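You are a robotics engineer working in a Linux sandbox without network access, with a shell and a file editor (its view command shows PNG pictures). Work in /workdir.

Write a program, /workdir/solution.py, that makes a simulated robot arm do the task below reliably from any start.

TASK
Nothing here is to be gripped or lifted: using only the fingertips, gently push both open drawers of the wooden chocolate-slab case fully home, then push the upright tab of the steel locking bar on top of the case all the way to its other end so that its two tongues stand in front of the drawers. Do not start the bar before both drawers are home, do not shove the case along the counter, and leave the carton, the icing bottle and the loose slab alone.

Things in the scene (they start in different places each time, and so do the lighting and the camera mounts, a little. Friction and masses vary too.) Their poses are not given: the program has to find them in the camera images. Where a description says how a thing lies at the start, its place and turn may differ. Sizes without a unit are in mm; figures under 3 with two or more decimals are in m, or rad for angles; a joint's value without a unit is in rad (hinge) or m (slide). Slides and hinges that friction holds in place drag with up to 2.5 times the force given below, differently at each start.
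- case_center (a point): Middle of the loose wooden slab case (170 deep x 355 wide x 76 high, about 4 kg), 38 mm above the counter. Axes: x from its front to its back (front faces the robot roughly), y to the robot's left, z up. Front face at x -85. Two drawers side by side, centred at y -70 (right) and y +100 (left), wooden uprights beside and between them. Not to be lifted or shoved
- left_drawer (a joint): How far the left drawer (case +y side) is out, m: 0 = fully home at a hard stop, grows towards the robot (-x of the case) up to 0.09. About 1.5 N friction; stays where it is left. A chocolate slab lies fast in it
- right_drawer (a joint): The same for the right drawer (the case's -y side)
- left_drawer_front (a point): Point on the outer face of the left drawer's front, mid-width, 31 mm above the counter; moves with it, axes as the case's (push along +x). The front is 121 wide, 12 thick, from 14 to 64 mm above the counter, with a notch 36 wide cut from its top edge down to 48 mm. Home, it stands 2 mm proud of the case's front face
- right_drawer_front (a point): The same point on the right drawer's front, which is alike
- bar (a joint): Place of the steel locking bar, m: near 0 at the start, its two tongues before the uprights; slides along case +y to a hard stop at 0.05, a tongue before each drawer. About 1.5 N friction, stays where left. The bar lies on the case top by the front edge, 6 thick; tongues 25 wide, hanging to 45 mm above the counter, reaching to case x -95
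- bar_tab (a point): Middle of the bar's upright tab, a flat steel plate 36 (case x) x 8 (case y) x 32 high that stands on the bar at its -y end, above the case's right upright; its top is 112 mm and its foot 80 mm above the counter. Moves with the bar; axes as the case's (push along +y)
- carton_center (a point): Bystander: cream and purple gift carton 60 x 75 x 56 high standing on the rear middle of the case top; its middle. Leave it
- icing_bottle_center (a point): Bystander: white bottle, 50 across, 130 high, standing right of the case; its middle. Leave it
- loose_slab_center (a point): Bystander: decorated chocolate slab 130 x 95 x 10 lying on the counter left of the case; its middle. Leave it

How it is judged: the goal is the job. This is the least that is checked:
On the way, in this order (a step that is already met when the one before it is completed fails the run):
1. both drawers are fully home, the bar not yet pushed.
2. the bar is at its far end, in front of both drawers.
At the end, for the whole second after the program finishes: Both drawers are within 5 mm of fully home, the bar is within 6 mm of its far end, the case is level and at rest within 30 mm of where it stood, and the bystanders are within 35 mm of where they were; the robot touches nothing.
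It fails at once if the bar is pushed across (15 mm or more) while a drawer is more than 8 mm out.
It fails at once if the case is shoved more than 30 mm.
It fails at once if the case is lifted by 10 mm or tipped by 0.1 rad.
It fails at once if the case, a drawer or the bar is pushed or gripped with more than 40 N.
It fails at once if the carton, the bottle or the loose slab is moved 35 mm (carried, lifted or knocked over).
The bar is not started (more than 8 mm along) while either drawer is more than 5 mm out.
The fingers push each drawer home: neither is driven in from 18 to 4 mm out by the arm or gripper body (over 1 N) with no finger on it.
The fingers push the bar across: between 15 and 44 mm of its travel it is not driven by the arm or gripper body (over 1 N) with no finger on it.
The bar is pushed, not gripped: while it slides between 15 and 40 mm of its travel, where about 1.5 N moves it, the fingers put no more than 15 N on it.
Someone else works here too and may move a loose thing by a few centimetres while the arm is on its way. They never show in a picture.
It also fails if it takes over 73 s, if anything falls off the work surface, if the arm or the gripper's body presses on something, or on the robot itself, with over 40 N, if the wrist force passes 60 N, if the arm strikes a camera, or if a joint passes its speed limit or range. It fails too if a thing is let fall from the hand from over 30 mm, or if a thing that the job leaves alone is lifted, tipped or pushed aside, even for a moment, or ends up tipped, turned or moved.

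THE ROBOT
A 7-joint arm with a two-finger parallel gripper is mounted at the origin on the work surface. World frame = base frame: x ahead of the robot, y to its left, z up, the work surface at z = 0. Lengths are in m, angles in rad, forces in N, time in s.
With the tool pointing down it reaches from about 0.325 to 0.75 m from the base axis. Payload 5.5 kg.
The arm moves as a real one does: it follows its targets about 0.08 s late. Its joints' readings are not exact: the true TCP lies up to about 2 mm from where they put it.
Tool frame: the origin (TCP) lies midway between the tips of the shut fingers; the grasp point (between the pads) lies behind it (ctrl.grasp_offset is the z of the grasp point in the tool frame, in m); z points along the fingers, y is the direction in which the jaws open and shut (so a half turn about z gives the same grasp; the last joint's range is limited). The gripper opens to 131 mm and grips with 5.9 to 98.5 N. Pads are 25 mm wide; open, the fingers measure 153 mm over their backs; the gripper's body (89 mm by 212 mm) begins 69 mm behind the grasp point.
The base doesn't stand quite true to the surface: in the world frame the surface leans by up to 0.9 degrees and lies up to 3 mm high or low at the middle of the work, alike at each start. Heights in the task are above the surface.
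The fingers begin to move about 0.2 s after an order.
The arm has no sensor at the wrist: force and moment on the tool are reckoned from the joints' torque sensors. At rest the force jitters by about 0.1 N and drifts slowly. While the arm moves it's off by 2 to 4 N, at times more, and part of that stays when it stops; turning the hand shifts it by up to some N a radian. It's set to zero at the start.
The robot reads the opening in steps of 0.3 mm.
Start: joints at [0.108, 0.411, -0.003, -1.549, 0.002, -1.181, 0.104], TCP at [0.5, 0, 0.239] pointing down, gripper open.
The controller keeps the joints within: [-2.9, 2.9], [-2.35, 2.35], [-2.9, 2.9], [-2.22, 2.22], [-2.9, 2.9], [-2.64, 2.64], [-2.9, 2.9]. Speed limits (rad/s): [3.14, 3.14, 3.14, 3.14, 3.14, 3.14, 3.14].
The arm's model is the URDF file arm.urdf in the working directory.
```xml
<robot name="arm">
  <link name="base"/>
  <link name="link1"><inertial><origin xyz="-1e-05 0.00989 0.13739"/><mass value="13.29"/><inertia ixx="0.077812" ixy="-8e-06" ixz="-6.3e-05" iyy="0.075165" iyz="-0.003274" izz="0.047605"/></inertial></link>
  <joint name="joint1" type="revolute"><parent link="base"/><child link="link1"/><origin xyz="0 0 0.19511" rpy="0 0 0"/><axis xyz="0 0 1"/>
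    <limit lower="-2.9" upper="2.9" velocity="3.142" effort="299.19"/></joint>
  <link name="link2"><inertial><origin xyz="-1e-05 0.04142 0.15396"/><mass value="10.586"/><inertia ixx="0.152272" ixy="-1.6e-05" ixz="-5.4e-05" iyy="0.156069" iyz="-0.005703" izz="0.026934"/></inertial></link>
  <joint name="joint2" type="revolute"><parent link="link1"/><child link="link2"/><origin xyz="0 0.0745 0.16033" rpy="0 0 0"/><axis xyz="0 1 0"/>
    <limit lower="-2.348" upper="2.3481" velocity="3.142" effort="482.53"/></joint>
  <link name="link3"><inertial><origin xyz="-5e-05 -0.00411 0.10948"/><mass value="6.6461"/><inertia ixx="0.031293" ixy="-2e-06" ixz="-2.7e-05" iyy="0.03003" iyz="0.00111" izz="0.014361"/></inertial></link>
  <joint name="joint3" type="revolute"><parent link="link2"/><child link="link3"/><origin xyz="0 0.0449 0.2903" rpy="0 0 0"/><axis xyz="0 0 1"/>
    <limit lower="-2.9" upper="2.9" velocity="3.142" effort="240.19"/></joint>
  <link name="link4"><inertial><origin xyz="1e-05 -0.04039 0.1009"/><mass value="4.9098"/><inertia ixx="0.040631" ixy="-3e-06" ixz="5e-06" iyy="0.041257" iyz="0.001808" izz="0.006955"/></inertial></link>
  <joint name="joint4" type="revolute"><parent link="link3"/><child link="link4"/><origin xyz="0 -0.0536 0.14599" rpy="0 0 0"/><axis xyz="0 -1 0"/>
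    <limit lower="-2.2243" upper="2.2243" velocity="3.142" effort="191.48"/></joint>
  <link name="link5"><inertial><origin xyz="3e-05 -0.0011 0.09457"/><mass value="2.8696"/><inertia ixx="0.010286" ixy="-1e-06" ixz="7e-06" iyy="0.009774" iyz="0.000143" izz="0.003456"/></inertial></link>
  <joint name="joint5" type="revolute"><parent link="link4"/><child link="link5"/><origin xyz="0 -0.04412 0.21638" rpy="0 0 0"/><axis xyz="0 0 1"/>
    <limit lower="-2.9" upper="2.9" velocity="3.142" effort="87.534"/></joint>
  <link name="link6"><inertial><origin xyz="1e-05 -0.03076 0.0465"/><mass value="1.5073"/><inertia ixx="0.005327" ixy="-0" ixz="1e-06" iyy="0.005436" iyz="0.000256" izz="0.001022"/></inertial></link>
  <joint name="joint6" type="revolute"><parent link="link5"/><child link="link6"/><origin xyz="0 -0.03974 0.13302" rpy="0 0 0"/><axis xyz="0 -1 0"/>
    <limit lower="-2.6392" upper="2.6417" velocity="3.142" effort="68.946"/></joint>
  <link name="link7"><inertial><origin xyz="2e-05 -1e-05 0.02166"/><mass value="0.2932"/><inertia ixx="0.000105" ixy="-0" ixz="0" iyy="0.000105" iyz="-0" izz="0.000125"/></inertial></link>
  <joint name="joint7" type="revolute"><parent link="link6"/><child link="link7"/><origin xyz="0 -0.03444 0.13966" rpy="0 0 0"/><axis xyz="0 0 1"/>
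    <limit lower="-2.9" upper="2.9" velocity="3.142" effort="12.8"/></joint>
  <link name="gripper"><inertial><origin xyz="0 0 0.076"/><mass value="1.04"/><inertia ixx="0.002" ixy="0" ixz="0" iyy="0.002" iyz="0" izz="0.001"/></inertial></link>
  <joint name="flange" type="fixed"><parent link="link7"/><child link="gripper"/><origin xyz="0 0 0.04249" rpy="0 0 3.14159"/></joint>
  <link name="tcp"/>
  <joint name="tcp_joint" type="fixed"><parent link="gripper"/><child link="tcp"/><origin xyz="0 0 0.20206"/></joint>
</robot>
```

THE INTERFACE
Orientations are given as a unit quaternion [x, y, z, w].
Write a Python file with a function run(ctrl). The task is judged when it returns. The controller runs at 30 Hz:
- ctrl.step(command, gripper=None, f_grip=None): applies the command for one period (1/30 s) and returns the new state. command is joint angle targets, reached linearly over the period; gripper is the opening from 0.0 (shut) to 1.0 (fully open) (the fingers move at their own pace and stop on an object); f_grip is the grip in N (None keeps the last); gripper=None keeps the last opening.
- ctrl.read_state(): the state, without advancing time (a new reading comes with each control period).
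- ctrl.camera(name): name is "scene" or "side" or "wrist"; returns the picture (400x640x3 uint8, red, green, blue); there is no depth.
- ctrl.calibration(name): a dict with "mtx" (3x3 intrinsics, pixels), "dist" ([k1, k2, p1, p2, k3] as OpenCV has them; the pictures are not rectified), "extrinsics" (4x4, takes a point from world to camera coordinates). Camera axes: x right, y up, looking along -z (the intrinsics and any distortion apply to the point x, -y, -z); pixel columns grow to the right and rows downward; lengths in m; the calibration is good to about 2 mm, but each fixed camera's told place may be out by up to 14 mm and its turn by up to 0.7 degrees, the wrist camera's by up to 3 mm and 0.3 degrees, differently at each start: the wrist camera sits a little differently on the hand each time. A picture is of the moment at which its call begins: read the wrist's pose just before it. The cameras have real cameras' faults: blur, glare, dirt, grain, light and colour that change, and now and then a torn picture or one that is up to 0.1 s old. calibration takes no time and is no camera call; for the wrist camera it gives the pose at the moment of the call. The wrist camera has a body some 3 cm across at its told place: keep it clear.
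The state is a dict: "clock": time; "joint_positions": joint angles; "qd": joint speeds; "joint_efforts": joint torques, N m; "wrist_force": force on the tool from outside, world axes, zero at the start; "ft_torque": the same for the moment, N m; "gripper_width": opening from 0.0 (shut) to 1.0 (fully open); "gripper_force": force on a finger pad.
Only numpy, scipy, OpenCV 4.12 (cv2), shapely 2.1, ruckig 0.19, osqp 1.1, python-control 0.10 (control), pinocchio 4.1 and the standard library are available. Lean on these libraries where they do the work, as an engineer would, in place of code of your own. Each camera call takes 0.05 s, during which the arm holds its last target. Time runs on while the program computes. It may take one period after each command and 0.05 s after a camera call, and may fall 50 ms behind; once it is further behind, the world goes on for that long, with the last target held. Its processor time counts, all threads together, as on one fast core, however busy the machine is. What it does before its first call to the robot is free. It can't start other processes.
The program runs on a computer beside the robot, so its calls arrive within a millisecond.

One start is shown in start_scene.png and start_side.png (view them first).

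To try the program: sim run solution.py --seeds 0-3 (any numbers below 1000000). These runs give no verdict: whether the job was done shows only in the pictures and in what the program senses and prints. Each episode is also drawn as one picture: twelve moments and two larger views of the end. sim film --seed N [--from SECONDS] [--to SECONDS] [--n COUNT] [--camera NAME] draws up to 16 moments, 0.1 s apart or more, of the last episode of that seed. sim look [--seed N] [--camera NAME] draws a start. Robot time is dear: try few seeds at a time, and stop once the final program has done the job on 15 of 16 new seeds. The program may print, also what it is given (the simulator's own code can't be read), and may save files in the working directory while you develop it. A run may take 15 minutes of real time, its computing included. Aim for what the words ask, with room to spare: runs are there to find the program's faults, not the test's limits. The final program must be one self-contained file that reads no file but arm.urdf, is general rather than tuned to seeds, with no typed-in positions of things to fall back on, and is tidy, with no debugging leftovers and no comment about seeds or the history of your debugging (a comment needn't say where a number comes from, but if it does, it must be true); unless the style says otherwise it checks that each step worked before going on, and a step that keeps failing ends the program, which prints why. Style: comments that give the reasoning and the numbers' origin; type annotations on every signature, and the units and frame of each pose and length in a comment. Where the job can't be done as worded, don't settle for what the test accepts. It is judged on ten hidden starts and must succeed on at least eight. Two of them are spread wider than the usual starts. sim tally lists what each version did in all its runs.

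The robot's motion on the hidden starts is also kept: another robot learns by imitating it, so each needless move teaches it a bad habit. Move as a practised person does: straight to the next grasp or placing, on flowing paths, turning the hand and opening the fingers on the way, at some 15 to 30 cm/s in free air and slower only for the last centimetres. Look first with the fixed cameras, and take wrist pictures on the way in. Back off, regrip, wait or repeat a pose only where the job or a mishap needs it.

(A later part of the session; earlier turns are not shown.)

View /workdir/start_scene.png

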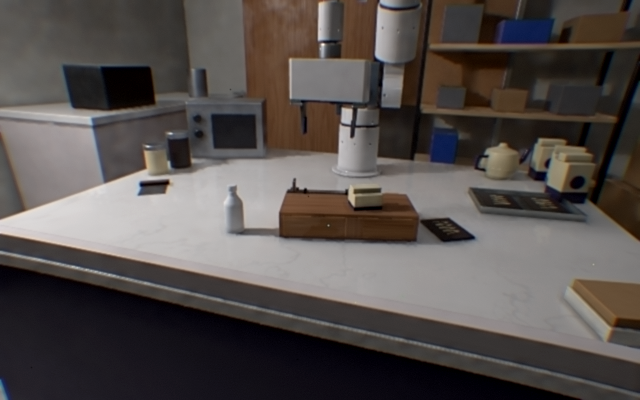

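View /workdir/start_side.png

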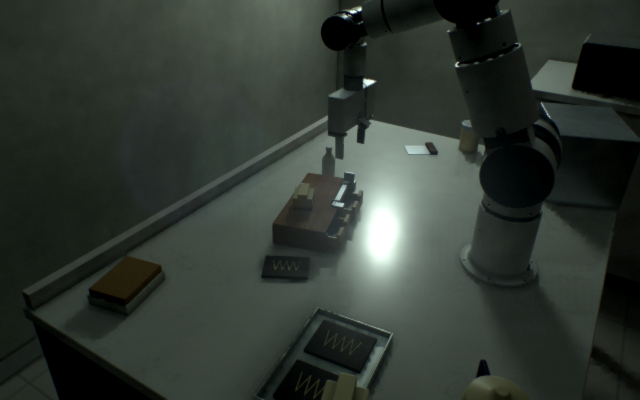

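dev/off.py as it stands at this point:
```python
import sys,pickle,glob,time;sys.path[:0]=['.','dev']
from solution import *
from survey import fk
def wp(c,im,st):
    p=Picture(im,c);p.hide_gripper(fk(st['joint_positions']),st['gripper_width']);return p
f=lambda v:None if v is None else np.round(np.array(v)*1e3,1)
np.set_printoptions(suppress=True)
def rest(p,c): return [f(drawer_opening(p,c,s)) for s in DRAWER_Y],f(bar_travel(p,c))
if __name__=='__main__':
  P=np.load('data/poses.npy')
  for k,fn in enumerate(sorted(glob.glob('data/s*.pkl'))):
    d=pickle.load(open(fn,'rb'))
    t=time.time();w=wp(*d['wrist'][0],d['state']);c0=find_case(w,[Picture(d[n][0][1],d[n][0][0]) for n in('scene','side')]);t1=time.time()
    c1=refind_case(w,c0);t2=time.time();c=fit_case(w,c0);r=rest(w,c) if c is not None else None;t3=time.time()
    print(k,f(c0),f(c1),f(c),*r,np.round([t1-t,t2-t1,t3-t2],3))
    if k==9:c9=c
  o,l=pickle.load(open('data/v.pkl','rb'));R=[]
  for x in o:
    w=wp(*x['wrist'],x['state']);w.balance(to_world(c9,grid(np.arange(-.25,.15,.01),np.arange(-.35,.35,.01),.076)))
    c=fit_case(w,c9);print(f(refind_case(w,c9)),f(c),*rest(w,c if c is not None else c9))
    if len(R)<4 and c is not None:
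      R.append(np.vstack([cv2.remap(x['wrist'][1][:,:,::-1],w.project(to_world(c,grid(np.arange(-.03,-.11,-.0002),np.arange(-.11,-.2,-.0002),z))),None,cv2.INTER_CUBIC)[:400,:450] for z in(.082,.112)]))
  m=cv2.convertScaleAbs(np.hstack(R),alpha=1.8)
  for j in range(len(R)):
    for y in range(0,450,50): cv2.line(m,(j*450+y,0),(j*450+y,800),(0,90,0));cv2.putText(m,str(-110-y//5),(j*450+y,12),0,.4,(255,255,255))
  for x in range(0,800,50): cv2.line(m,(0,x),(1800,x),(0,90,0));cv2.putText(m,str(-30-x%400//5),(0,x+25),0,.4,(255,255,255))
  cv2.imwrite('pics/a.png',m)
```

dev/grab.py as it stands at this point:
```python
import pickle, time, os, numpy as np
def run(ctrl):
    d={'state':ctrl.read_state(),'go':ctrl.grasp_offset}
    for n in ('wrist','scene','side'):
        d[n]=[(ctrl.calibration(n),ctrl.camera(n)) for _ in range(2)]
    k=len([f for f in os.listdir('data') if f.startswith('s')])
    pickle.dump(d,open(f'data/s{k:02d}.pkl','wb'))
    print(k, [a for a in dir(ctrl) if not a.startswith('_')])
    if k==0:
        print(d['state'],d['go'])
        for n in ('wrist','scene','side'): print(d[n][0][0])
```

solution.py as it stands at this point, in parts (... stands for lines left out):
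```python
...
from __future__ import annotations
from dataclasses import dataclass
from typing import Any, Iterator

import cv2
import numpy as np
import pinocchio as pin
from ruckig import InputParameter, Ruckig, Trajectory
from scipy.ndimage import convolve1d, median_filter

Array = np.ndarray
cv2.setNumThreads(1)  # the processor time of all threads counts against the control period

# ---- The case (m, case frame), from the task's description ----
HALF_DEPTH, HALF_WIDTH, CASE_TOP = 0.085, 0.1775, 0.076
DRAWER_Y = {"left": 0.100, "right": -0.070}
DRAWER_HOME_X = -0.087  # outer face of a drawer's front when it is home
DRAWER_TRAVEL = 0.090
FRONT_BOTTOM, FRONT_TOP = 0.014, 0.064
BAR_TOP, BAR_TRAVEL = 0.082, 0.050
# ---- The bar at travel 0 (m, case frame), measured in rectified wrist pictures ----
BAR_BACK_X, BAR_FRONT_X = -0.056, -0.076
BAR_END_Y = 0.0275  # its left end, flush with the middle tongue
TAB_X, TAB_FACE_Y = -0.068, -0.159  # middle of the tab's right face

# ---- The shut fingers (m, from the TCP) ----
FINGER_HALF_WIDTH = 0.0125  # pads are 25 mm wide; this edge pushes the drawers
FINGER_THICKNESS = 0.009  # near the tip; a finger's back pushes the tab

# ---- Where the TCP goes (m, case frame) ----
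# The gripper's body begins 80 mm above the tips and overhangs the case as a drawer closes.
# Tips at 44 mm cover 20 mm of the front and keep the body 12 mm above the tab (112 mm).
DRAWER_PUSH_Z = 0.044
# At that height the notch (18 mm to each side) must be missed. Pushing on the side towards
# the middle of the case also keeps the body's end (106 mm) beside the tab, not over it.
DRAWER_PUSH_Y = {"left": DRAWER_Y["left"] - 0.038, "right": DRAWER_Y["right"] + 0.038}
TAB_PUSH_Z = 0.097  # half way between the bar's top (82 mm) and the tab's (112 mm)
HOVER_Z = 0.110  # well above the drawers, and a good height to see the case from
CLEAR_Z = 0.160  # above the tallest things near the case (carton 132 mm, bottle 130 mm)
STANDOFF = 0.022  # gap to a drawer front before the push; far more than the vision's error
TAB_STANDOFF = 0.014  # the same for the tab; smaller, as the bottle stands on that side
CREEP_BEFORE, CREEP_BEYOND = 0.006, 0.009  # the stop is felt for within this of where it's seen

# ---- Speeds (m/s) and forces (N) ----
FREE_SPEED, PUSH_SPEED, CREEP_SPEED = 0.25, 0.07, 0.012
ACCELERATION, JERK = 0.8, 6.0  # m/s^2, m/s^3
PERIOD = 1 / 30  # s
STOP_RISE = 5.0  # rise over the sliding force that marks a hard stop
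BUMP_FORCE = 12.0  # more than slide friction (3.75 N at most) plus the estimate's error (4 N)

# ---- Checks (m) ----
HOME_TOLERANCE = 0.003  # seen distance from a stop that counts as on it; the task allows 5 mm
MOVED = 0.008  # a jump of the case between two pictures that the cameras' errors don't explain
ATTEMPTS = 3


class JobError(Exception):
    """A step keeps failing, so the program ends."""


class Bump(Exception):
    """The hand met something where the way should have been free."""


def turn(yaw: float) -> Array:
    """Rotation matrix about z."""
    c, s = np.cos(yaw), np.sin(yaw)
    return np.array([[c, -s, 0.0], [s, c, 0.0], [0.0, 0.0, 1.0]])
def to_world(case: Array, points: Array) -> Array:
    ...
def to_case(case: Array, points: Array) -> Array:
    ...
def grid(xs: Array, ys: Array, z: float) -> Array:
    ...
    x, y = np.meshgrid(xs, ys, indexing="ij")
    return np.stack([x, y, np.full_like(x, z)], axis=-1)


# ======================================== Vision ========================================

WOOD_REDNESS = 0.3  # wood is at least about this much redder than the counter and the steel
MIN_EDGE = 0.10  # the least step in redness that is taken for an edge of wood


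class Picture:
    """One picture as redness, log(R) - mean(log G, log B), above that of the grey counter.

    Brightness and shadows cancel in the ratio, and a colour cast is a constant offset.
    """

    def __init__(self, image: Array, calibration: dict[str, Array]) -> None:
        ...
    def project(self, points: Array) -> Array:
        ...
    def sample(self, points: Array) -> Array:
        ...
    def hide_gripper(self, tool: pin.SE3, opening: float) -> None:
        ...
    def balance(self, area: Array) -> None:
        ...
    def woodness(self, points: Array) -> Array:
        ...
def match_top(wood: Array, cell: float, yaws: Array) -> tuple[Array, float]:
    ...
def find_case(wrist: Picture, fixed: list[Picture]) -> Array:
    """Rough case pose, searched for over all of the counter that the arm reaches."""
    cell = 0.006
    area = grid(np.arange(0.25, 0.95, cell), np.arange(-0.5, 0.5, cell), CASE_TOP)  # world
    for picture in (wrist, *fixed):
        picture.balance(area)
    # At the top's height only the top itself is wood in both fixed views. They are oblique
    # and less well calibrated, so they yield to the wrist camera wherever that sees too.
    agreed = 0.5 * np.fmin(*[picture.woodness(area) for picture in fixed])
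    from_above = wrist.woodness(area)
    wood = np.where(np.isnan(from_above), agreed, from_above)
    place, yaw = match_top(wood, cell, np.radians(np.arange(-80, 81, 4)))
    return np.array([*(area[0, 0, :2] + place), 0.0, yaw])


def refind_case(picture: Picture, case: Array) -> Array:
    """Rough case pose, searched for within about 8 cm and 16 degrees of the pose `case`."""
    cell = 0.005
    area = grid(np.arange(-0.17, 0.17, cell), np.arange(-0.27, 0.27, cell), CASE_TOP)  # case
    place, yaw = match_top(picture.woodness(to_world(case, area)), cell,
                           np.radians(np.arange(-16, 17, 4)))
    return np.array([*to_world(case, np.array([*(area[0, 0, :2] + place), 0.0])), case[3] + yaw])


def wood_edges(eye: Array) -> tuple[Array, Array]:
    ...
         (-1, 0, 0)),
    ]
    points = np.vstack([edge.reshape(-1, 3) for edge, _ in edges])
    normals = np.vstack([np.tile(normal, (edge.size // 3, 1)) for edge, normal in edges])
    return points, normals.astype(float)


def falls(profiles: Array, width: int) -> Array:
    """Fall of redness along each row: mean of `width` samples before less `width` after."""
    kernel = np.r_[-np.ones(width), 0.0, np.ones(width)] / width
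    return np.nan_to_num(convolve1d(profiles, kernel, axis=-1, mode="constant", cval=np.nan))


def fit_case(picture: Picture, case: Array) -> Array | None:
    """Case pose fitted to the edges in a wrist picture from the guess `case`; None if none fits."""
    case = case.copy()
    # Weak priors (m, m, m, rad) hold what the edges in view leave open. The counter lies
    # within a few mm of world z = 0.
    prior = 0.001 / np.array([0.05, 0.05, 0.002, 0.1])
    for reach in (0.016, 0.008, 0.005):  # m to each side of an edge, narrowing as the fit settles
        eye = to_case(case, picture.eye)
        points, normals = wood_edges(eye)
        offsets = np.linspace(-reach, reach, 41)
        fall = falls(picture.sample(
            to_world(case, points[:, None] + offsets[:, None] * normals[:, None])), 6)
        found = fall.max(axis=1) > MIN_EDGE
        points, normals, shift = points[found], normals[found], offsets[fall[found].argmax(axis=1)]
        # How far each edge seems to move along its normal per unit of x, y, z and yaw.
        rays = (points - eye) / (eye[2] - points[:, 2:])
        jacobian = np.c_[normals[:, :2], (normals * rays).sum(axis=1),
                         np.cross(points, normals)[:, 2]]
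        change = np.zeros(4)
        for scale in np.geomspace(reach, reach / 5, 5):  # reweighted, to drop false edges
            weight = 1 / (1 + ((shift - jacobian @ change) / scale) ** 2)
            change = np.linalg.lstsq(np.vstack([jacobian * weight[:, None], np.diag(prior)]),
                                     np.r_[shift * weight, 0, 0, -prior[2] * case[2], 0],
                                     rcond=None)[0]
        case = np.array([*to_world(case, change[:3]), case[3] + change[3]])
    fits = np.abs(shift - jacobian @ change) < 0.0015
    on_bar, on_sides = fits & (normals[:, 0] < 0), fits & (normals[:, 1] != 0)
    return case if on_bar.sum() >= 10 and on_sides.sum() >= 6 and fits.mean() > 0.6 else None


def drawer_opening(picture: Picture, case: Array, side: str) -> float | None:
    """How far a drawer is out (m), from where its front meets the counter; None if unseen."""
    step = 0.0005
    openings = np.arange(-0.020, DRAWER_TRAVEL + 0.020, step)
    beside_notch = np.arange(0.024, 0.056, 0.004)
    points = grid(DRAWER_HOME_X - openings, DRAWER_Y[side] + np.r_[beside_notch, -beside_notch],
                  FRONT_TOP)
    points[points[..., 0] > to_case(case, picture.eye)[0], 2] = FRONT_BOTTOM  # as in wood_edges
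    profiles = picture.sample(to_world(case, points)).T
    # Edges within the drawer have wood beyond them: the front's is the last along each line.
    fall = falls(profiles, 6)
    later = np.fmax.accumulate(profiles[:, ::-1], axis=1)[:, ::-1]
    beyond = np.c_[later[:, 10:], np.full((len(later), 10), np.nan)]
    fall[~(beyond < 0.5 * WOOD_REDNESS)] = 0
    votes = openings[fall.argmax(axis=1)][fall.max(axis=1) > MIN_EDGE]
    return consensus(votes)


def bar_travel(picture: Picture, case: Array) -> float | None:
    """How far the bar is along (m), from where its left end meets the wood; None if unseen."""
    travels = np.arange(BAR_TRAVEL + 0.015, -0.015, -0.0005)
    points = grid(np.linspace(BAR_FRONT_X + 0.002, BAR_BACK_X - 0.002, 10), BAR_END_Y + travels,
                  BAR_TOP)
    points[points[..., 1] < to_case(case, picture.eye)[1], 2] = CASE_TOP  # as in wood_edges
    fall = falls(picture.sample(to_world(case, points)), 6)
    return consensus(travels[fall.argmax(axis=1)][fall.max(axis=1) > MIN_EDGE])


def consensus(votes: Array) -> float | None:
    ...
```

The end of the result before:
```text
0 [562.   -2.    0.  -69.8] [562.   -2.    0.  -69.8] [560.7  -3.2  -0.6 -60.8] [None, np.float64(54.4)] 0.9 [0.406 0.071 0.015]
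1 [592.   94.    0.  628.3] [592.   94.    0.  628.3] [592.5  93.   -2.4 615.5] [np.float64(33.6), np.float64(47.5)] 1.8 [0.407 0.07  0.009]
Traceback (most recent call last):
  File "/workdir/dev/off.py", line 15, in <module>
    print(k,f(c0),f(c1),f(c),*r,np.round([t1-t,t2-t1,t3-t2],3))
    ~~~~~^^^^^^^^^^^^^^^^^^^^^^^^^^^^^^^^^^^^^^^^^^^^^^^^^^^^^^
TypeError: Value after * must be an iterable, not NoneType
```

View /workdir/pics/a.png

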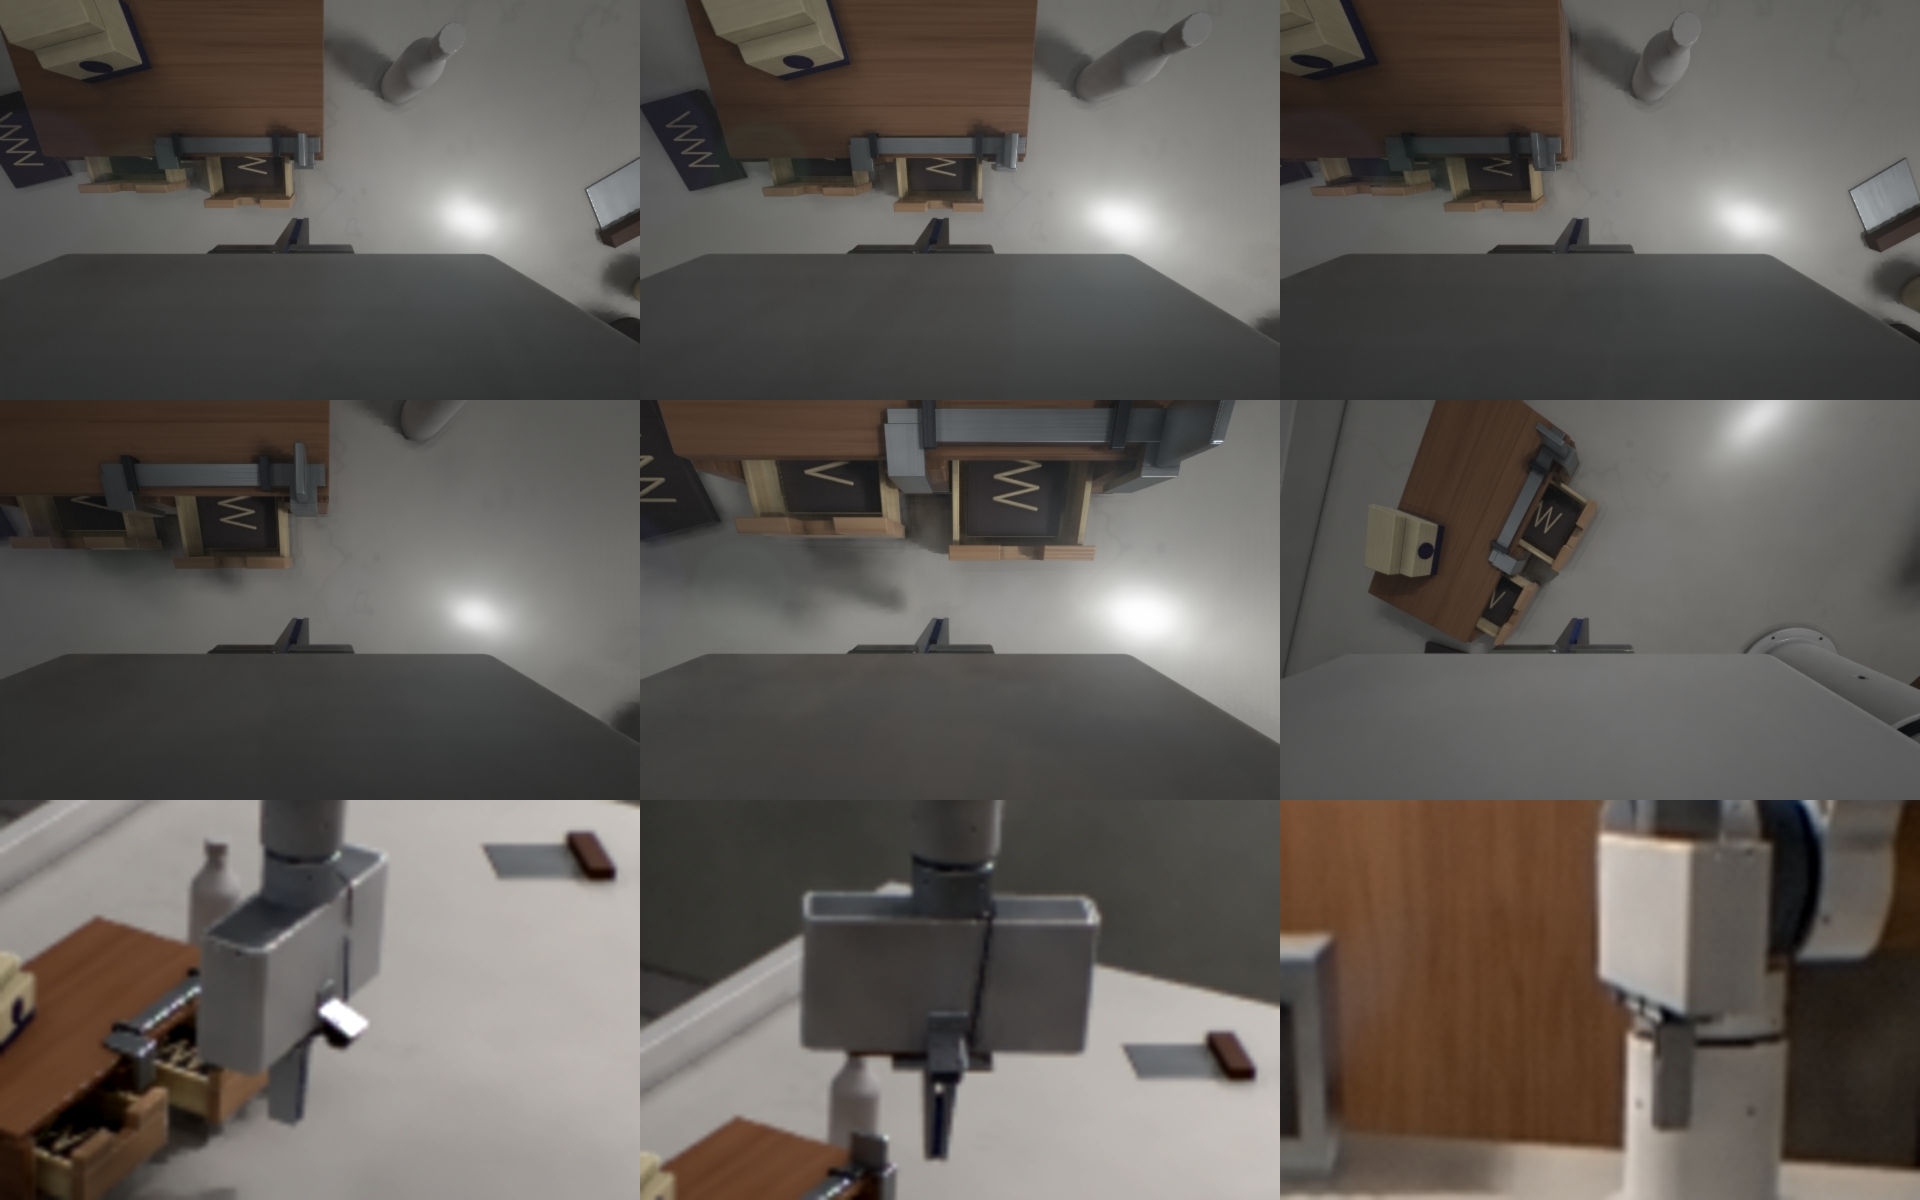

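```bash
cd /workdir; sed -i 's/r=rest(w,c) if c is not None else None/r=rest(w,c) if c is not None else []/' dev/off.py
sed -i 's/^    on_bar, on_sides = /    if DBG: print("   ",[(int((m:=(normals[:,:2]==n).all(1)).sum()),int((fits\&m).sum()),round(float(np.median((shift-jacobian@change)[m])*1e3),1) if m.any() else None) for n in ((1,0),(0,1),(0,-1),(-1,0))])#DBG\n&/; s/^Array = np.ndarray/&\nDBG=1#DBG/' solution.py; python3 dev/off.py
```

View /workdir/pics/a.png

```text
    [(40, 40, 0.2), (26, 18, -0.2), (15, 15, -0.3), (25, 24, 0.6)]
0 [562.   -2.    0.  -69.8] [562.   -2.    0.  -69.8] [560.7  -3.2  -0.6 -60.8] [None, np.float64(54.4)] 0.9 [0.649 0.11  0.024]
    [(39, 39, 0.0), (23, 23, -0.0), (33, 33, -0.0), (25, 25, -0.1)]
1 [592.   94.    0.  628.3] [592.   94.    0.  628.3] [592.5  93.   -2.4 615.5] [np.float64(33.6), np.float64(47.5)] 1.8 [0.645 0.11  0.019]
    [(33, 33, -0.0), (0, 0, None), (2, 2, -0.0), (23, 23, -0.1)]
2 [634.   64.    0.  139.6] [634.   64.    0.  139.6] None [0.625 0.081 0.006]
    [(31, 31, 0.0), (17, 17, 0.0), (0, 0, None), (0, 0, None)]
3 [ 586. -152.    0.    0.] [ 586. -152.    0.    0.] None [0.377 0.066 0.005]
    [(32, 32, 0.0), (37, 37, -0.0), (3, 3, -0.5), (25, 25, 0.1)]
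4 [ 664.    -2.     0.  -209.4] [ 669.9    1.9    0.  -209.4] [ 668.     1.4   -3.5 -214.3] [np.float64(78.4), np.float64(75.5)] 1.0 [0.356 0.068 0.009]
    [(43, 42, 0.4), (31, 30, -0.1), (14, 14, -0.4), (25, 25, 1.1)]
5 [ 598.   148.     0.  -279.3] [ 602.8  146.6    0.  -279.3] [ 600.3  148.5   -1.8 -301. ] [np.float64(46.3), None] 4.0 [0.395 0.064 0.007]
    [(31, 31, -0.0), (17, 17, 0.3), (21, 21, -0.1), (25, 25, -0.2)]
6 [ 550.  -110.     0.  -209.4] [ 550.  -110.     0.  -209.4] [ 549.9 -109.7   -2.1 -212.2] [np.float64(29.9), None] 4.0 [0.36  0.068 0.008]
    [(25, 25, -0.1), (33, 33, -0.0), (0, 0, None), (20, 20, -0.1)]
7 [ 640.    10.     0.  -628.3] [ 641.1    3.     0.  -628.3] [ 639.5    7.2   -3.  -626.7] [np.float64(81.8), np.float64(69.6)] 3.8 [0.374 0.065 0.007]
    [(30, 30, -0.0), (17, 17, -0.1), (11, 11, -0.1), (25, 25, 0.1)]
8 [604.  130.    0.  139.6] [609.6 125.7   0.  139.6] [605.3 126.7  -2.2 154.5] [np.float64(38.7), np.float64(57.9)] 4.6 [0.39  0.069 0.009]
    [(30, 30, 0.1), (12, 12, -0.0), (5, 5, -0.2), (24, 24, 0.2)]
9 [676.  52.   0.   0.] [676.  52.   0.   0.] [674.   52.1  -0.2 -35.1] [np.float64(42.3), np.float64(63.5)] 1.9 [0.421 0.071 0.009]
    [(25, 25, -0.2), (35, 35, -0.0), (12, 12, 0.0), (25, 25, -0.2)]
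10 [ 664.  -104.     0.  -418.9] [ 664.  -104.     0.  -418.9] [ 665.  -104.4   -4.9 -419.1] [np.float64(35.7), np.float64(68.7)] -0.0 [0.425 0.075 0.009]
    [(43, 43, -0.0), (39, 32, 0.1), (0, 0, None), (13, 13, -0.2)]
11 [ 580.    16.     0.  -418.9] [ 580.    16.     0.  -418.9] [ 580.    16.1   -0.8 -411.8] [np.float64(60.2), np.float64(51.3)] 6.6 [0.417 0.072 0.009]
    [(0, 0, None), (14, 14, 0.0), (33, 33, 0.1), (25, 25, 0.0)]
[674.   52.1  -0.2 -35.1] [673.3  52.    0.7 -32.5] [np.float64(41.4), np.float64(63.0)] 2.0
    [(0, 0, None), (26, 26, 0.1), (31, 31, 0.1), (25, 25, -0.0)]
[674.   52.1  -0.2 -35.1] [673.2  52.2   0.5 -32.7] [np.float64(41.5), np.float64(63.3)] 1.9
    [(0, 0, None), (0, 0, None), (0, 0, None), (24, 24, -0.0)]
[673.6  42.1  -0.2 -35.1] None [np.float64(42.7), np.float64(63.9)] 3.1
    [(0, 0, None), (0, 0, None), (18, 18, 0.1), (25, 25, 0.0)]
[679.   51.9  -0.2 -35.1] [673.4  51.9  -0.  -32.2] [np.float64(41.1), np.float64(63.2)] 3.4
    [(0, 0, None), (7, 7, 0.1), (0, 0, None), (25, 25, -0.0)]
[674.2  57.1  -0.2  34.7] [673.5  53.4   0.  -35.2] [np.float64(39.0), np.float64(63.7)] 1.0
    [(22, 22, 0.0), (0, 0, None), (12, 12, -0.0), (25, 25, 0.1)]
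[679.   51.9  -0.2 -35.1] [672.5  50.9   0.1 -33.1] [None, None] 2.3
```

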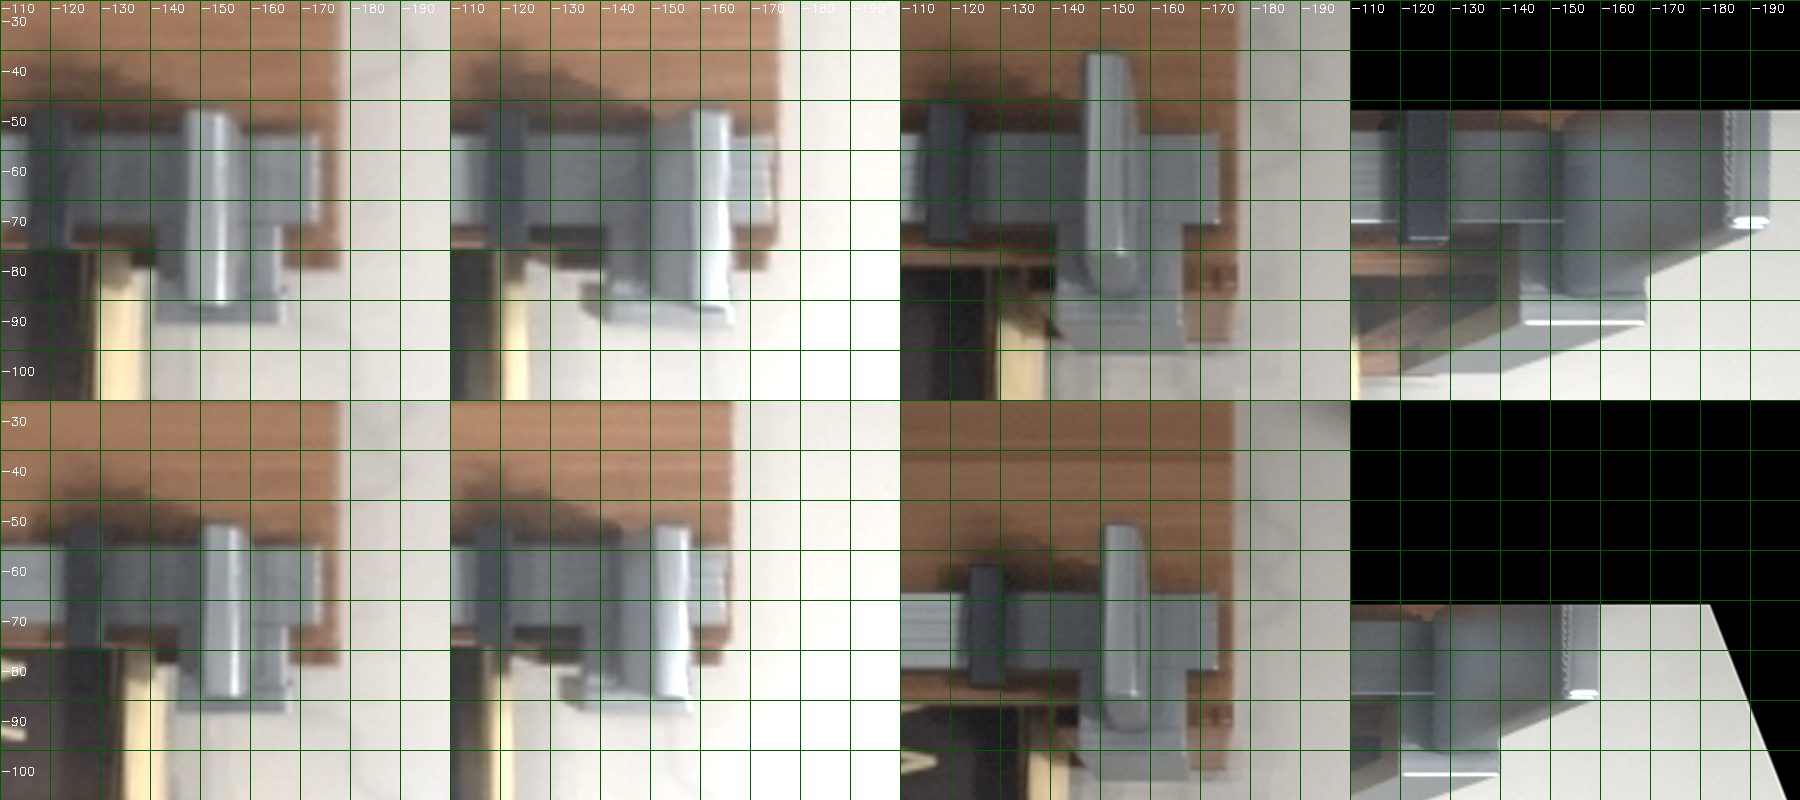

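```bash
cd /workdir; python3 - <<'E'
s=open('solution.py').read()
s=s.replace("BAR_BACK_X, BAR_FRONT_X = -0.056, -0.076","BAR_BACK_X, BAR_FRONT_X = -0.0565, -0.075").replace("TAB_X, TAB_FACE_Y = -0.068","TAB_X, TAB_FACE_Y = -0.073")
s=s.replace("""        offsets = np.linspace(-reach, reach, 41)
        fall = falls(picture.sample(
            to_world(case, points[:, None] + offsets[:, None] * normals[:, None])), 6)
""","""        offsets = np.arange(-reach, reach, EDGE_STEP)
        fall = falls(picture.sample(
            to_world(case, points[:, None] + offsets[:, None] * normals[:, None])))
""").replace("(0.016, 0.008, 0.005):","(0.024, 0.012, 0.008):").replace("reach / 5, 5)","reach / 8, 5)")
s=s.replace('''def falls(profiles: Array, width: int) -> Array:
    """Fall of redness along each row: mean of `width` samples before less `width` after."""
    kernel = np.r_[-np.ones(width), 0.0, np.ones(width)] / width
''','''def falls(profiles: Array) -> Array:
    """Fall of redness at each sample of each row; 0 where part of it is out of sight."""
    width = 7  # samples to each side: 3.5 mm, two pixels in the most distant wrist picture
    kernel = np.r_[-np.ones(width), 0.0, np.ones(width)] / width
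''').replace("falls(profiles, 6)","falls(profiles)").replace("to_world(case, points)), 6)","to_world(case, points)))")
s=s.replace("""    step = 0.0005
    openings = np.arange(-0.020, DRAWER_TRAVEL + 0.020, step)""","""    openings = np.arange(-0.020, DRAWER_TRAVEL + 0.020, EDGE_STEP)""").replace("-0.015, -0.0005)","-0.015, -EDGE_STEP)")
s=s.replace("taken for an edge of wood\n","taken for an edge of wood\nEDGE_STEP = 0.0005  # m between samples across an edge\n")
s=s.replace("cell = 0.006","cell = 0.008").replace("np.arange(-80, 81, 4)","np.arange(-80, 81, 5)").replace("cell = 0.005","cell = 0.008").replace("np.arange(-16, 17, 4)","np.arange(-15, 16, 5)").replace("16 degrees","15 degrees")
s=s.replace("""HOVER_Z = 0.110  # well above the drawers, and a good height to see the case from
CLEAR_Z = 0.160  # above the tallest things near the case (carton 132 mm, bottle 130 mm)
""","""HOVER_Z = 0.130  # above the drawers and the tab, and a good height to see the case from
""").replace(", median_filter","").replace("ATTEMPTS = 3","ATTEMPTS = 4")
s=s.replace('''class Bump(Exception):
    """The hand met something where the way should have been free."""''','''class Mishap(Exception):
    """One attempt at a step went wrong; it can be made again."""''')
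s+='''

# ======================================== Motion ========================================

# With the tool upright the elbow is at its limit 0.34 m from the base axis, and nearly
# straight at 0.78 m. Outside this range (m) the hand leans so that the wrist stays within it.
UPRIGHT_REACH = (0.355, 0.745)
WRIST_TO_TCP = 0.384  # m, from the URDF
DOWN = np.diag([1.0, -1.0, -1.0])  # tool axes in the world at yaw 0: wrist camera ahead


@dataclass
class Stroke:
    """A straight rest-to-rest move. Strokes that overlap in time add up to a flowing curve."""

    change: Array  # of the TCP pose
    length: float  # m
    profile: Trajectory  # distance covered over time
    time: float = 0.0  # s since it began

    def left(self) -> float:
        """Distance still to go, m."""
        if self.time >= self.profile.duration:
            return 0.0
        return self.length - self.profile.at_time(self.time)[0][0]


class Arm:
    """Moves the TCP by strokes, with the fingers shut, and watches the force on it."""

    def __init__(self, ctrl: Any) -> None:
        self.ctrl = ctrl
        self.model = pin.buildModelFromUrdf("arm.urdf")
        self.data = self.model.createData()
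        self.frame = self.model.getFrameId("tcp")
        self.state = ctrl.read_state()
        self.joints = np.array(self.state["joint_positions"])  # the last targets
        self.strokes: list[Stroke] = []
        tool = self.tool()
        yaw = np.arctan2(tool.rotation[1, 0], tool.rotation[0, 0])
        self.goal = np.array([*tool.translation, yaw])  # TCP pose once all strokes are done

    def tool(self, joints: Array | None = None) -> pin.SE3:
        """The TCP in the world at `joints`, by default the measured ones."""
        joints = np.asarray(self.state["joint_positions"]) if joints is None else joints
        pin.framesForwardKinematics(self.model, self.data, joints)
        return self.data.oMf[self.frame].copy()

    def force(self) -> Array:
        """Force on the tool from outside, N, world axes."""
        return np.asarray(self.state["wrist_force"])

    def solve(self, pose: Array) -> Array:
        """Joint angles for a TCP pose, near the last ones."""
        radius = np.hypot(*pose[:2])
        lean = (radius - np.clip(radius, *UPRIGHT_REACH)) / WRIST_TO_TCP
        rotation = pin.exp3(lean / radius * np.array([pose[1], -pose[0], 0])) @ turn(pose[3]) @ DOWN
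        joints = self.joints.copy()
        joints[2] *= 0.95  # the spare freedom goes to keeping the elbow upright
        for _ in range(3):
            tool = self.tool(joints)
            error = np.r_[pose[:3] - tool.translation, pin.log3(rotation @ tool.rotation.T)]
            jacobian = pin.computeFrameJacobian(self.model, self.data, joints, self.frame,
                                                pin.LOCAL_WORLD_ALIGNED)
            joints += jacobian.T @ np.linalg.solve(jacobian @ jacobian.T + 1e-5 * np.eye(6), error)
        return np.clip(joints, self.model.lowerPositionLimit + 0.01,
                       self.model.upperPositionLimit - 0.01)

    def head_for(self, pose: Array, speed: float) -> None:
        """Start a stroke to a TCP pose at up to `speed` m/s, on top of those under way."""
        change = pose - self.goal
        # A radian of turn counts as 0.2 m, which holds the turn rate to about 1.2 rad/s.
        length = max(float(np.linalg.norm(change[:3])), 0.2 * abs(change[3]), 1e-4)
        request, profile = InputParameter(1), Trajectory(1)
        request.current_position, request.target_position = [0.0], [length]
        request.max_velocity, request.max_acceleration = [speed], [ACCELERATION]
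        request.max_jerk = [JERK]
        Ruckig(1).calculate(request, profile)
        self.strokes.append(Stroke(change, length, profile))
        self.goal = pose

    def step(self) -> None:
        """Advance the strokes by one control period."""
        for stroke in self.strokes:
            stroke.time += PERIOD
        self.strokes = [stroke for stroke in self.strokes if stroke.left() > 0]
        self.joints = self.solve(self.goal - sum(s.change * s.left() / s.length for s in self.strokes))
        self.state = self.ctrl.step(self.joints, gripper=0.0)

    def move(self, until: float = 0.0, guarded: bool = True) -> None:
        """Follow the strokes until at most `until` m is left; if guarded, stop at a bump."""
        while sum(stroke.left() for stroke in self.strokes) > until:
            self.step()
            if guarded and np.linalg.norm(self.force()) > BUMP_FORCE:
                self.halt()
                raise Mishap("the hand met something on its way")

    def halt(self) -> None:
        """Drop the strokes and aim at where the TCP really is, so that the lag pushes no further."""
        yaw = self.goal[3] - sum(s.change[3] * s.left() / s.length for s in self.strokes)
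        self.strokes = []
        self.goal = np.array([*self.tool().translation, yaw])
        self.step()

    def feel_for_stop(self, direction: Array) -> bool:
        """Follow the strokes until a hard stop is felt along `direction` (unit vector, world).

        The force estimate has a slowly changing error, so a stop is told by a quick rise
        over the last third of a second.
        """
        resistance = [-self.force() @ direction]
        while self.strokes:
            self.step()
            resistance.append(-self.force() @ direction)
            if (resistance[-1] > np.median(resistance[-11:-1]) + STOP_RISE
                    or resistance[-1] > BUMP_FORCE):
                self.halt()
                return True
        return False


# ======================================== The job ========================================

class Job:
    """What is known of the case, and the three pushes."""

    def __init__(self, ctrl: Any) -> None:
        self.ctrl = ctrl
        self.arm = Arm(ctrl)
        self.case = np.zeros(4)  # pose, set by survey()
        # Distances to the hard stops, m. Until a part is seen it is taken to be fully open,
        # which keeps the fingers clear of it.
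        self.gap = {"left": DRAWER_TRAVEL, "right": DRAWER_TRAVEL, "bar": BAR_TRAVEL}

    # ---- Looking ----

    def wrist_picture(self) -> Picture:
        """A wrist picture with the hand blanked."""
        self.arm.state = self.ctrl.read_state()
        calibration = self.ctrl.calibration("wrist")
        picture = Picture(self.ctrl.camera("wrist"), calibration)
        picture.hide_gripper(self.arm.tool(), self.arm.state["gripper_width"])
        return picture

    def locate(self) -> tuple[Picture, Array | None]:
        """A new wrist picture, and the case pose in it, searched for around the last one."""
        picture = self.wrist_picture()
        around = grid(np.arange(-0.25, 0.15, 0.01), np.arange(-0.35, 0.35, 0.01), CASE_TOP)
        picture.balance(to_world(self.case, around))
        return picture, fit_case(picture, refind_case(picture, self.case))

    def adopt(self, picture: Picture, case: Array) -> set[str]:
        """Take over the case pose and the gaps seen in a picture; returns the parts seen."""
        self.case = case
        gaps = {side: drawer_opening(picture, case, side) for side in DRAWER_Y}
        travel = bar_travel(picture, case)
        gaps["bar"] = None if travel is None else BAR_TRAVEL - travel
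        seen = {part: gap for part, gap in gaps.items() if gap is not None}
        self.gap.update(seen)
        return set(seen)

    def survey(self) -> None:
        """Find the case from the start pose, with all three cameras."""
        fixed = [Picture(self.ctrl.camera(name), self.ctrl.calibration(name))
                 for name in ("scene", "side")]
        picture = self.wrist_picture()
        self.case = find_case(picture, fixed)
        # If the hand hides too much, the rough pose does until the look on the way in.
        case = fit_case(picture, self.case)
        if case is not None:
            self.adopt(picture, case)

    def look(self) -> set[str]:
        """With the hand at rest, find the case anew; returns the parts seen."""
        for _ in range(ATTEMPTS):  # a spoilt picture is simply taken again
            picture, case = self.locate()
            if case is not None:
                return self.adopt(picture, case)
        raise Mishap("the case can't be made out in the wrist pictures")

    def unmoved(self, case: Array) -> bool:
        """Whether the pose `case` puts the front corners where the last known pose does."""
        corners = grid(np.array([-HALF_DEPTH]), np.array([-HALF_WIDTH, HALF_WIDTH]), CASE_TOP)
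        shifts = to_world(case, corners) - to_world(self.case, corners)
        return bool(np.linalg.norm(shifts[..., :2], axis=-1).max() < MOVED)

    def glance(self) -> bool:
        """Look without stopping; returns whether the case is still where it was.

        A picture may be stale or torn, so one that disagrees is checked with the hand at rest.
        """
        picture, case = self.locate()
        if case is not None and self.unmoved(case):
            self.adopt(picture, case)
            return True
        before = self.case
        self.arm.move()
        self.look()
        return self.unmoved(before)

    # ---- Moving ----

    def head_for(self, point: Array, speed: float = FREE_SPEED) -> None:
        """Start a stroke to a point in the case frame, with the hand square to the case."""
        self.arm.head_for(np.array([*to_world(self.case, point), self.case[3]]), speed)

    def stop_point(self, part: str) -> tuple[Array, Array]:
        """The TCP when a part is on its hard stop, and the push direction; case frame."""
        if part == "bar":
            return (np.array([TAB_X, TAB_FACE_Y + BAR_TRAVEL - FINGER_THICKNESS, TAB_PUSH_Z]),
                    np.array([0.0, 1.0, 0.0]))
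        return (np.array([DRAWER_HOME_X - FINGER_HALF_WIDTH, DRAWER_PUSH_Y[part], DRAWER_PUSH_Z]),
                np.array([1.0, 0.0, 0.0]))

    def start_point(self, part: str) -> Array:
        """The TCP a little short of touching a part; case frame."""
        stop, direction = self.stop_point(part)
        standoff = TAB_STANDOFF if part == "bar" else STANDOFF
        return stop - direction * (max(self.gap[part], 0.0) + standoff)

    def come_from_above(self, part: str) -> None:
        """Head for a part's start point by way of a place above it, looking on the way."""
        for _ in range(ATTEMPTS):
            self.head_for(np.array([*self.start_point(part)[:2], HOVER_Z]))
            self.arm.move(until=0.025)
            if self.glance():
                self.head_for(self.start_point(part))
                return
        raise Mishap("the case doesn't stay in one place")

    def come_from_previous(self, part: str) -> None:
        """Head for a part's start point from the end of the push before it, in one sweep."""
        start = self.start_point(part)
        if part == "right":
            # Back to before the open drawer's front while still well left of its corner.
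            corners = [(start[0], DRAWER_PUSH_Y["left"] - 0.020, start[2])]
        else:
            # Back and up, so that the body rises clear of the tab, then along the front with
            # the fingers 18 mm before the tongues (x -95 mm), and in beside the tab.
            corners = [(-0.126, DRAWER_PUSH_Y["right"] - 0.020, 0.070), (-0.126, *start[1:])]
        for corner in corners:
            self.head_for(np.array(corner))
            self.arm.move(until=0.020)
        self.head_for(start)

    def withdraw(self, part: str) -> None:
        """Take the fingers back from a part and up to the hover height."""
        back = turn(self.case[3]) @ self.stop_point(part)[1] * -0.010
        self.arm.head_for(self.arm.goal + np.r_[back, 0.0], FREE_SPEED)
        self.arm.move(until=0.006, guarded=False)  # the force of a contact may not have gone yet
        above = self.arm.goal.copy()
        above[2] = max(above[2], self.case[2] + HOVER_Z)
        self.arm.head_for(above, FREE_SPEED)
        self.arm.move(guarded=False)

    # ---- Pushing ----

    def push(self, part: str) -> None:
        """From near its start point, push a part onto its hard stop and check that it is there."""
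        self.arm.move(until=0.004)
        if not self.glance():
            raise Mishap("the case has been moved")
        stop, direction = self.stop_point(part)
        self.head_for(stop - direction * CREEP_BEFORE, PUSH_SPEED)
        self.arm.move(until=0.001)
        self.head_for(stop + direction * CREEP_BEYOND, CREEP_SPEED)
        felt = self.arm.feel_for_stop(turn(self.case[3]) @ direction)
        if not any(part in self.look() and self.gap[part] < HOME_TOLERANCE for _ in range(2)):
            raise Mishap("it isn't seen on its stop")
        if not felt:
            raise Mishap("no hard stop was felt")

    def do_step(self, part: str, follows_on: bool) -> None:
        """Push a part home, again if need be; `follows_on` if the hand is at the part before."""
        for attempt in range(ATTEMPTS):
            try:
                if attempt > 0:
                    self.withdraw(part)
                    self.look()
                if follows_on and attempt == 0:
                    self.come_from_previous(part)
                else:
                    self.come_from_above(part)
                self.push(part)
                print(f"{part}: on its stop (seen {1000 * self.gap[part]:.1f} mm from it)")
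                return
            except Mishap as mishap:
                print(f"{part}, attempt {attempt + 1}: {mishap}")
        self.withdraw(part)
        raise JobError(f"the push '{part}' failed {ATTEMPTS} times")


def run(ctrl: Any) -> None:
    """Do the job from left to right, so that the second drawer ends next to the tab."""
    job = Job(ctrl)
    try:
        job.survey()
        job.do_step("left", follows_on=False)
        job.do_step("right", follows_on=True)
        job.do_step("bar", follows_on=True)
        job.withdraw("bar")
        print("Done: both drawers are home and the bar is across.")
    except JobError as error:
        print(f"Stopped: {error}.")
'''
open('solution.py','w').write(s)
E
python3 dev/off.py; sed -i '/#DBG/d' solution.py
cat > dev/mk.py <<'E'
s=open('solution.py').read().replace('def run(ctrl','def _run(ctrl')
s+='''
import pickle,os,time
class _P:
    def __init__(s,c): s.c=c;s.log=[];s.pics=[];s.ev=[]
    def __getattr__(s,a): return getattr(s.c,a)
    def step(s,q,**k):
        r=s.c.step(q,**k);s.log.append((np.array(q),r));return r
    def camera(s,n):
        st=s.c.read_state();cal=s.c.calibration(n);im=s.c.camera(n);s.pics.append((n,cal,im,st));return im
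def run(ctrl):
    p=_P(ctrl);f=lambda v:None if v is None else np.round(np.array(v)*1e3,1).tolist()
    oa=Job.adopt;ol=Job.locate;of=Arm.feel_for_stop
    def adopt(s,pic,case):
        r=oa(s,pic,case);p.ev.append((len(p.pics)-1,case.copy()));print('   t%.2f'%s.arm.state['clock'],f(case),[f(s.gap[k]) if k in r else None for k in s.gap],'tcp',f(to_case(case,s.arm.tool().translation)));return r
    def locate(s):
        r=ol(s)
        if r[1] is None or not s.unmoved(r[1]): print('   !! t%.2f'%s.arm.state['clock'],f(r[1]))
        return r
    def feel(s,d):
        n=len(p.log);r=of(s,d);print('   feel',r,np.round([-x[1]['wrist_force']@d for x in p.log[n:]],1).tolist()[-12:]);return r
    Job.adopt=adopt;Job.locate=locate;Arm.feel_for_stop=feel
    try: _run(p)
    finally:
        k=len([x for x in os.listdir('data') if x.startswith('r')]);print('   saved',k)
        pickle.dump((p.log,p.pics,p.ev),open(f'data/r{k:03d}.pkl','wb'))
'''
open('dev/dbg.py','w').write(s)
E
```

```text
    [(43, 40, 0.1), (39, 27, 0.0), (34, 33, -0.1), (25, 25, 0.4)]
0 [562.   -4.    0.  -87.3] [568.2  -2.5   0.  -87.3] [560.8  -3.3  -0.4 -61.1] [None, np.float64(54.5)] 0.9 [0.404 0.036 0.013]
    [(43, 43, -0.0), (31, 31, -0.0), (34, 34, -0.0), (25, 25, -0.0)]
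1 [594.   92.    0.  610.9] [597.8  97.1   0.  610.9] [592.7  93.2  -2.4 616. ] [np.float64(33.9), np.float64(48.0)] 1.9 [0.279 0.035 0.01 ]
    [(35, 35, 0.0), (39, 39, 0.0), (33, 32, 0.0), (25, 25, 0.0)]
2 [634.   60.    0.  174.5] [631.7  61.6   0.  174.5] [632.7  63.3  -2.  167.3] [None, np.float64(62.7)] 3.2 [0.273 0.04  0.012]
    [(43, 43, 0.0), (39, 39, 0.0), (8, 8, -0.5), (25, 25, -0.0)]
3 [ 586. -148.    0.    0.] [ 584. -154.    0.    0.] [ 584.8 -151.6   -1.6   -8.8] [np.float64(40.8), np.float64(59.8)] 2.7 [0.257 0.033 0.011]
    [(33, 33, -0.0), (39, 39, -0.0), (33, 33, -0.1), (25, 25, -0.0)]
4 [ 666.    -4.     0.  -174.5] [ 664.4   -1.7    0.  -174.5] [ 668.4    1.5   -3.9 -214.1] [np.float64(78.8), np.float64(75.9)] 0.9 [0.276 0.045 0.02 ]
    [(43, 43, 0.5), (39, 35, -0.0), (39, 35, -0.4), (25, 25, 0.5)]
5 [ 602.   148.     0.  -261.8] [ 598.5  142.7    0.  -261.8] [ 600.3  148.4   -1.7 -300.1] [np.float64(46.3), np.float64(50.9)] 3.9 [0.264 0.034 0.011]
    [(34, 34, -0.1), (30, 30, -0.0), (34, 34, 0.0), (25, 25, -0.0)]
6 [ 554.  -108.     0.  -174.5] [ 551.  -113.6    0.  -174.5] [ 550.2 -109.8   -1.9 -211.5] [np.float64(30.0), None] 4.3 [0.291 0.048 0.014]
    [(39, 39, -0.4), (34, 34, 0.1), (34, 34, 0.0), (25, 25, -0.5)]
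7 [ 642.     4.     0.  -610.9] [ 641.5    6.8    0.  -610.9] [ 639.1    6.6   -2.  -625.5] [np.float64(81.3), np.float64(69.2)] 4.0 [0.309 0.053 0.02 ]
    [(31, 30, -0.2), (39, 17, 4.6), (35, 35, -0.0), (25, 25, -0.2)]
8 [610.  124.    0.  174.5] [607.7 125.6   0.  174.5] [605.4 126.6  -2.2 154.8] [np.float64(38.6), np.float64(58.1)] 4.4 [0.386 0.053 0.02 ]
    [(31, 31, 0.0), (39, 39, 0.0), (33, 33, -0.1), (25, 25, -0.0)]
9 [674.  52.   0.   0.] [680.  54.   0.   0.] [674.3  51.9  -0.5 -34. ] [np.float64(42.5), np.float64(63.9)] 2.4 [0.29  0.039 0.011]
    [(26, 25, -0.0), (35, 34, 0.0), (33, 31, -0.1), (25, 25, -0.5)]
10 [ 666.  -108.     0.  -436.3] [ 665.  -105.3    0.  -436.3] [ 665.1 -104.6   -4.8 -418.5] [np.float64(35.9), np.float64(69.1)] -0.0 [0.291 0.036 0.01 ]
    [(43, 43, 0.0), (39, 32, 0.1), (30, 30, -0.4), (25, 25, 0.1)]
11 [ 586.    20.     0.  -436.3] [ 581.7   15.4    0.  -436.3] [ 580.9   17.3   -3.1 -412.6] [np.float64(61.6), np.float64(52.6)] 5.6 [0.234 0.035 0.01 ]
    [(0, 0, None), (32, 32, -0.1), (39, 39, -0.0), (25, 25, 0.0)]
[680.3  53.7  -0.5 -34. ] [673.6  51.7   1.1 -31.5] [np.float64(41.5), np.float64(63.5)] 2.0
    [(0, 0, None), (38, 38, -0.0), (32, 32, 0.1), (25, 25, 0.0)]
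[680.3  53.7  -0.5 -34. ] [673.8  52.1   0.6 -33.9] [np.float64(42.0), np.float64(63.8)] 1.6
    [(0, 0, None), (0, 0, None), (1, 1, -0.0), (25, 23, 0.0)]
[680.   45.7  -0.5 -34. ] None [np.float64(43.0), np.float64(64.4)] 3.4
    [(0, 0, None), (0, 0, None), (18, 18, -0.0), (25, 25, -0.0)]
[680.3  53.7  -0.5 -34. ] [673.8  51.7  -0.  -30.2] [np.float64(41.3), np.float64(63.8)] 3.5
    [(0, 0, None), (7, 7, 0.0), (1, 0, -15.6), (24, 24, 0.0)]
[672.6  61.9  -0.5  53.3] [675.4  55.9  -2.2 -33.7] [np.float64(40.7), np.float64(65.6)] -0.7
    [(23, 23, -0.0), (39, 38, -0.0), (12, 12, 0.0), (25, 25, 0.0)]
[680.3  53.7  -0.5 -34. ] [673.4  50.3  -0.9 -32.4] [None, None] 3.1
```

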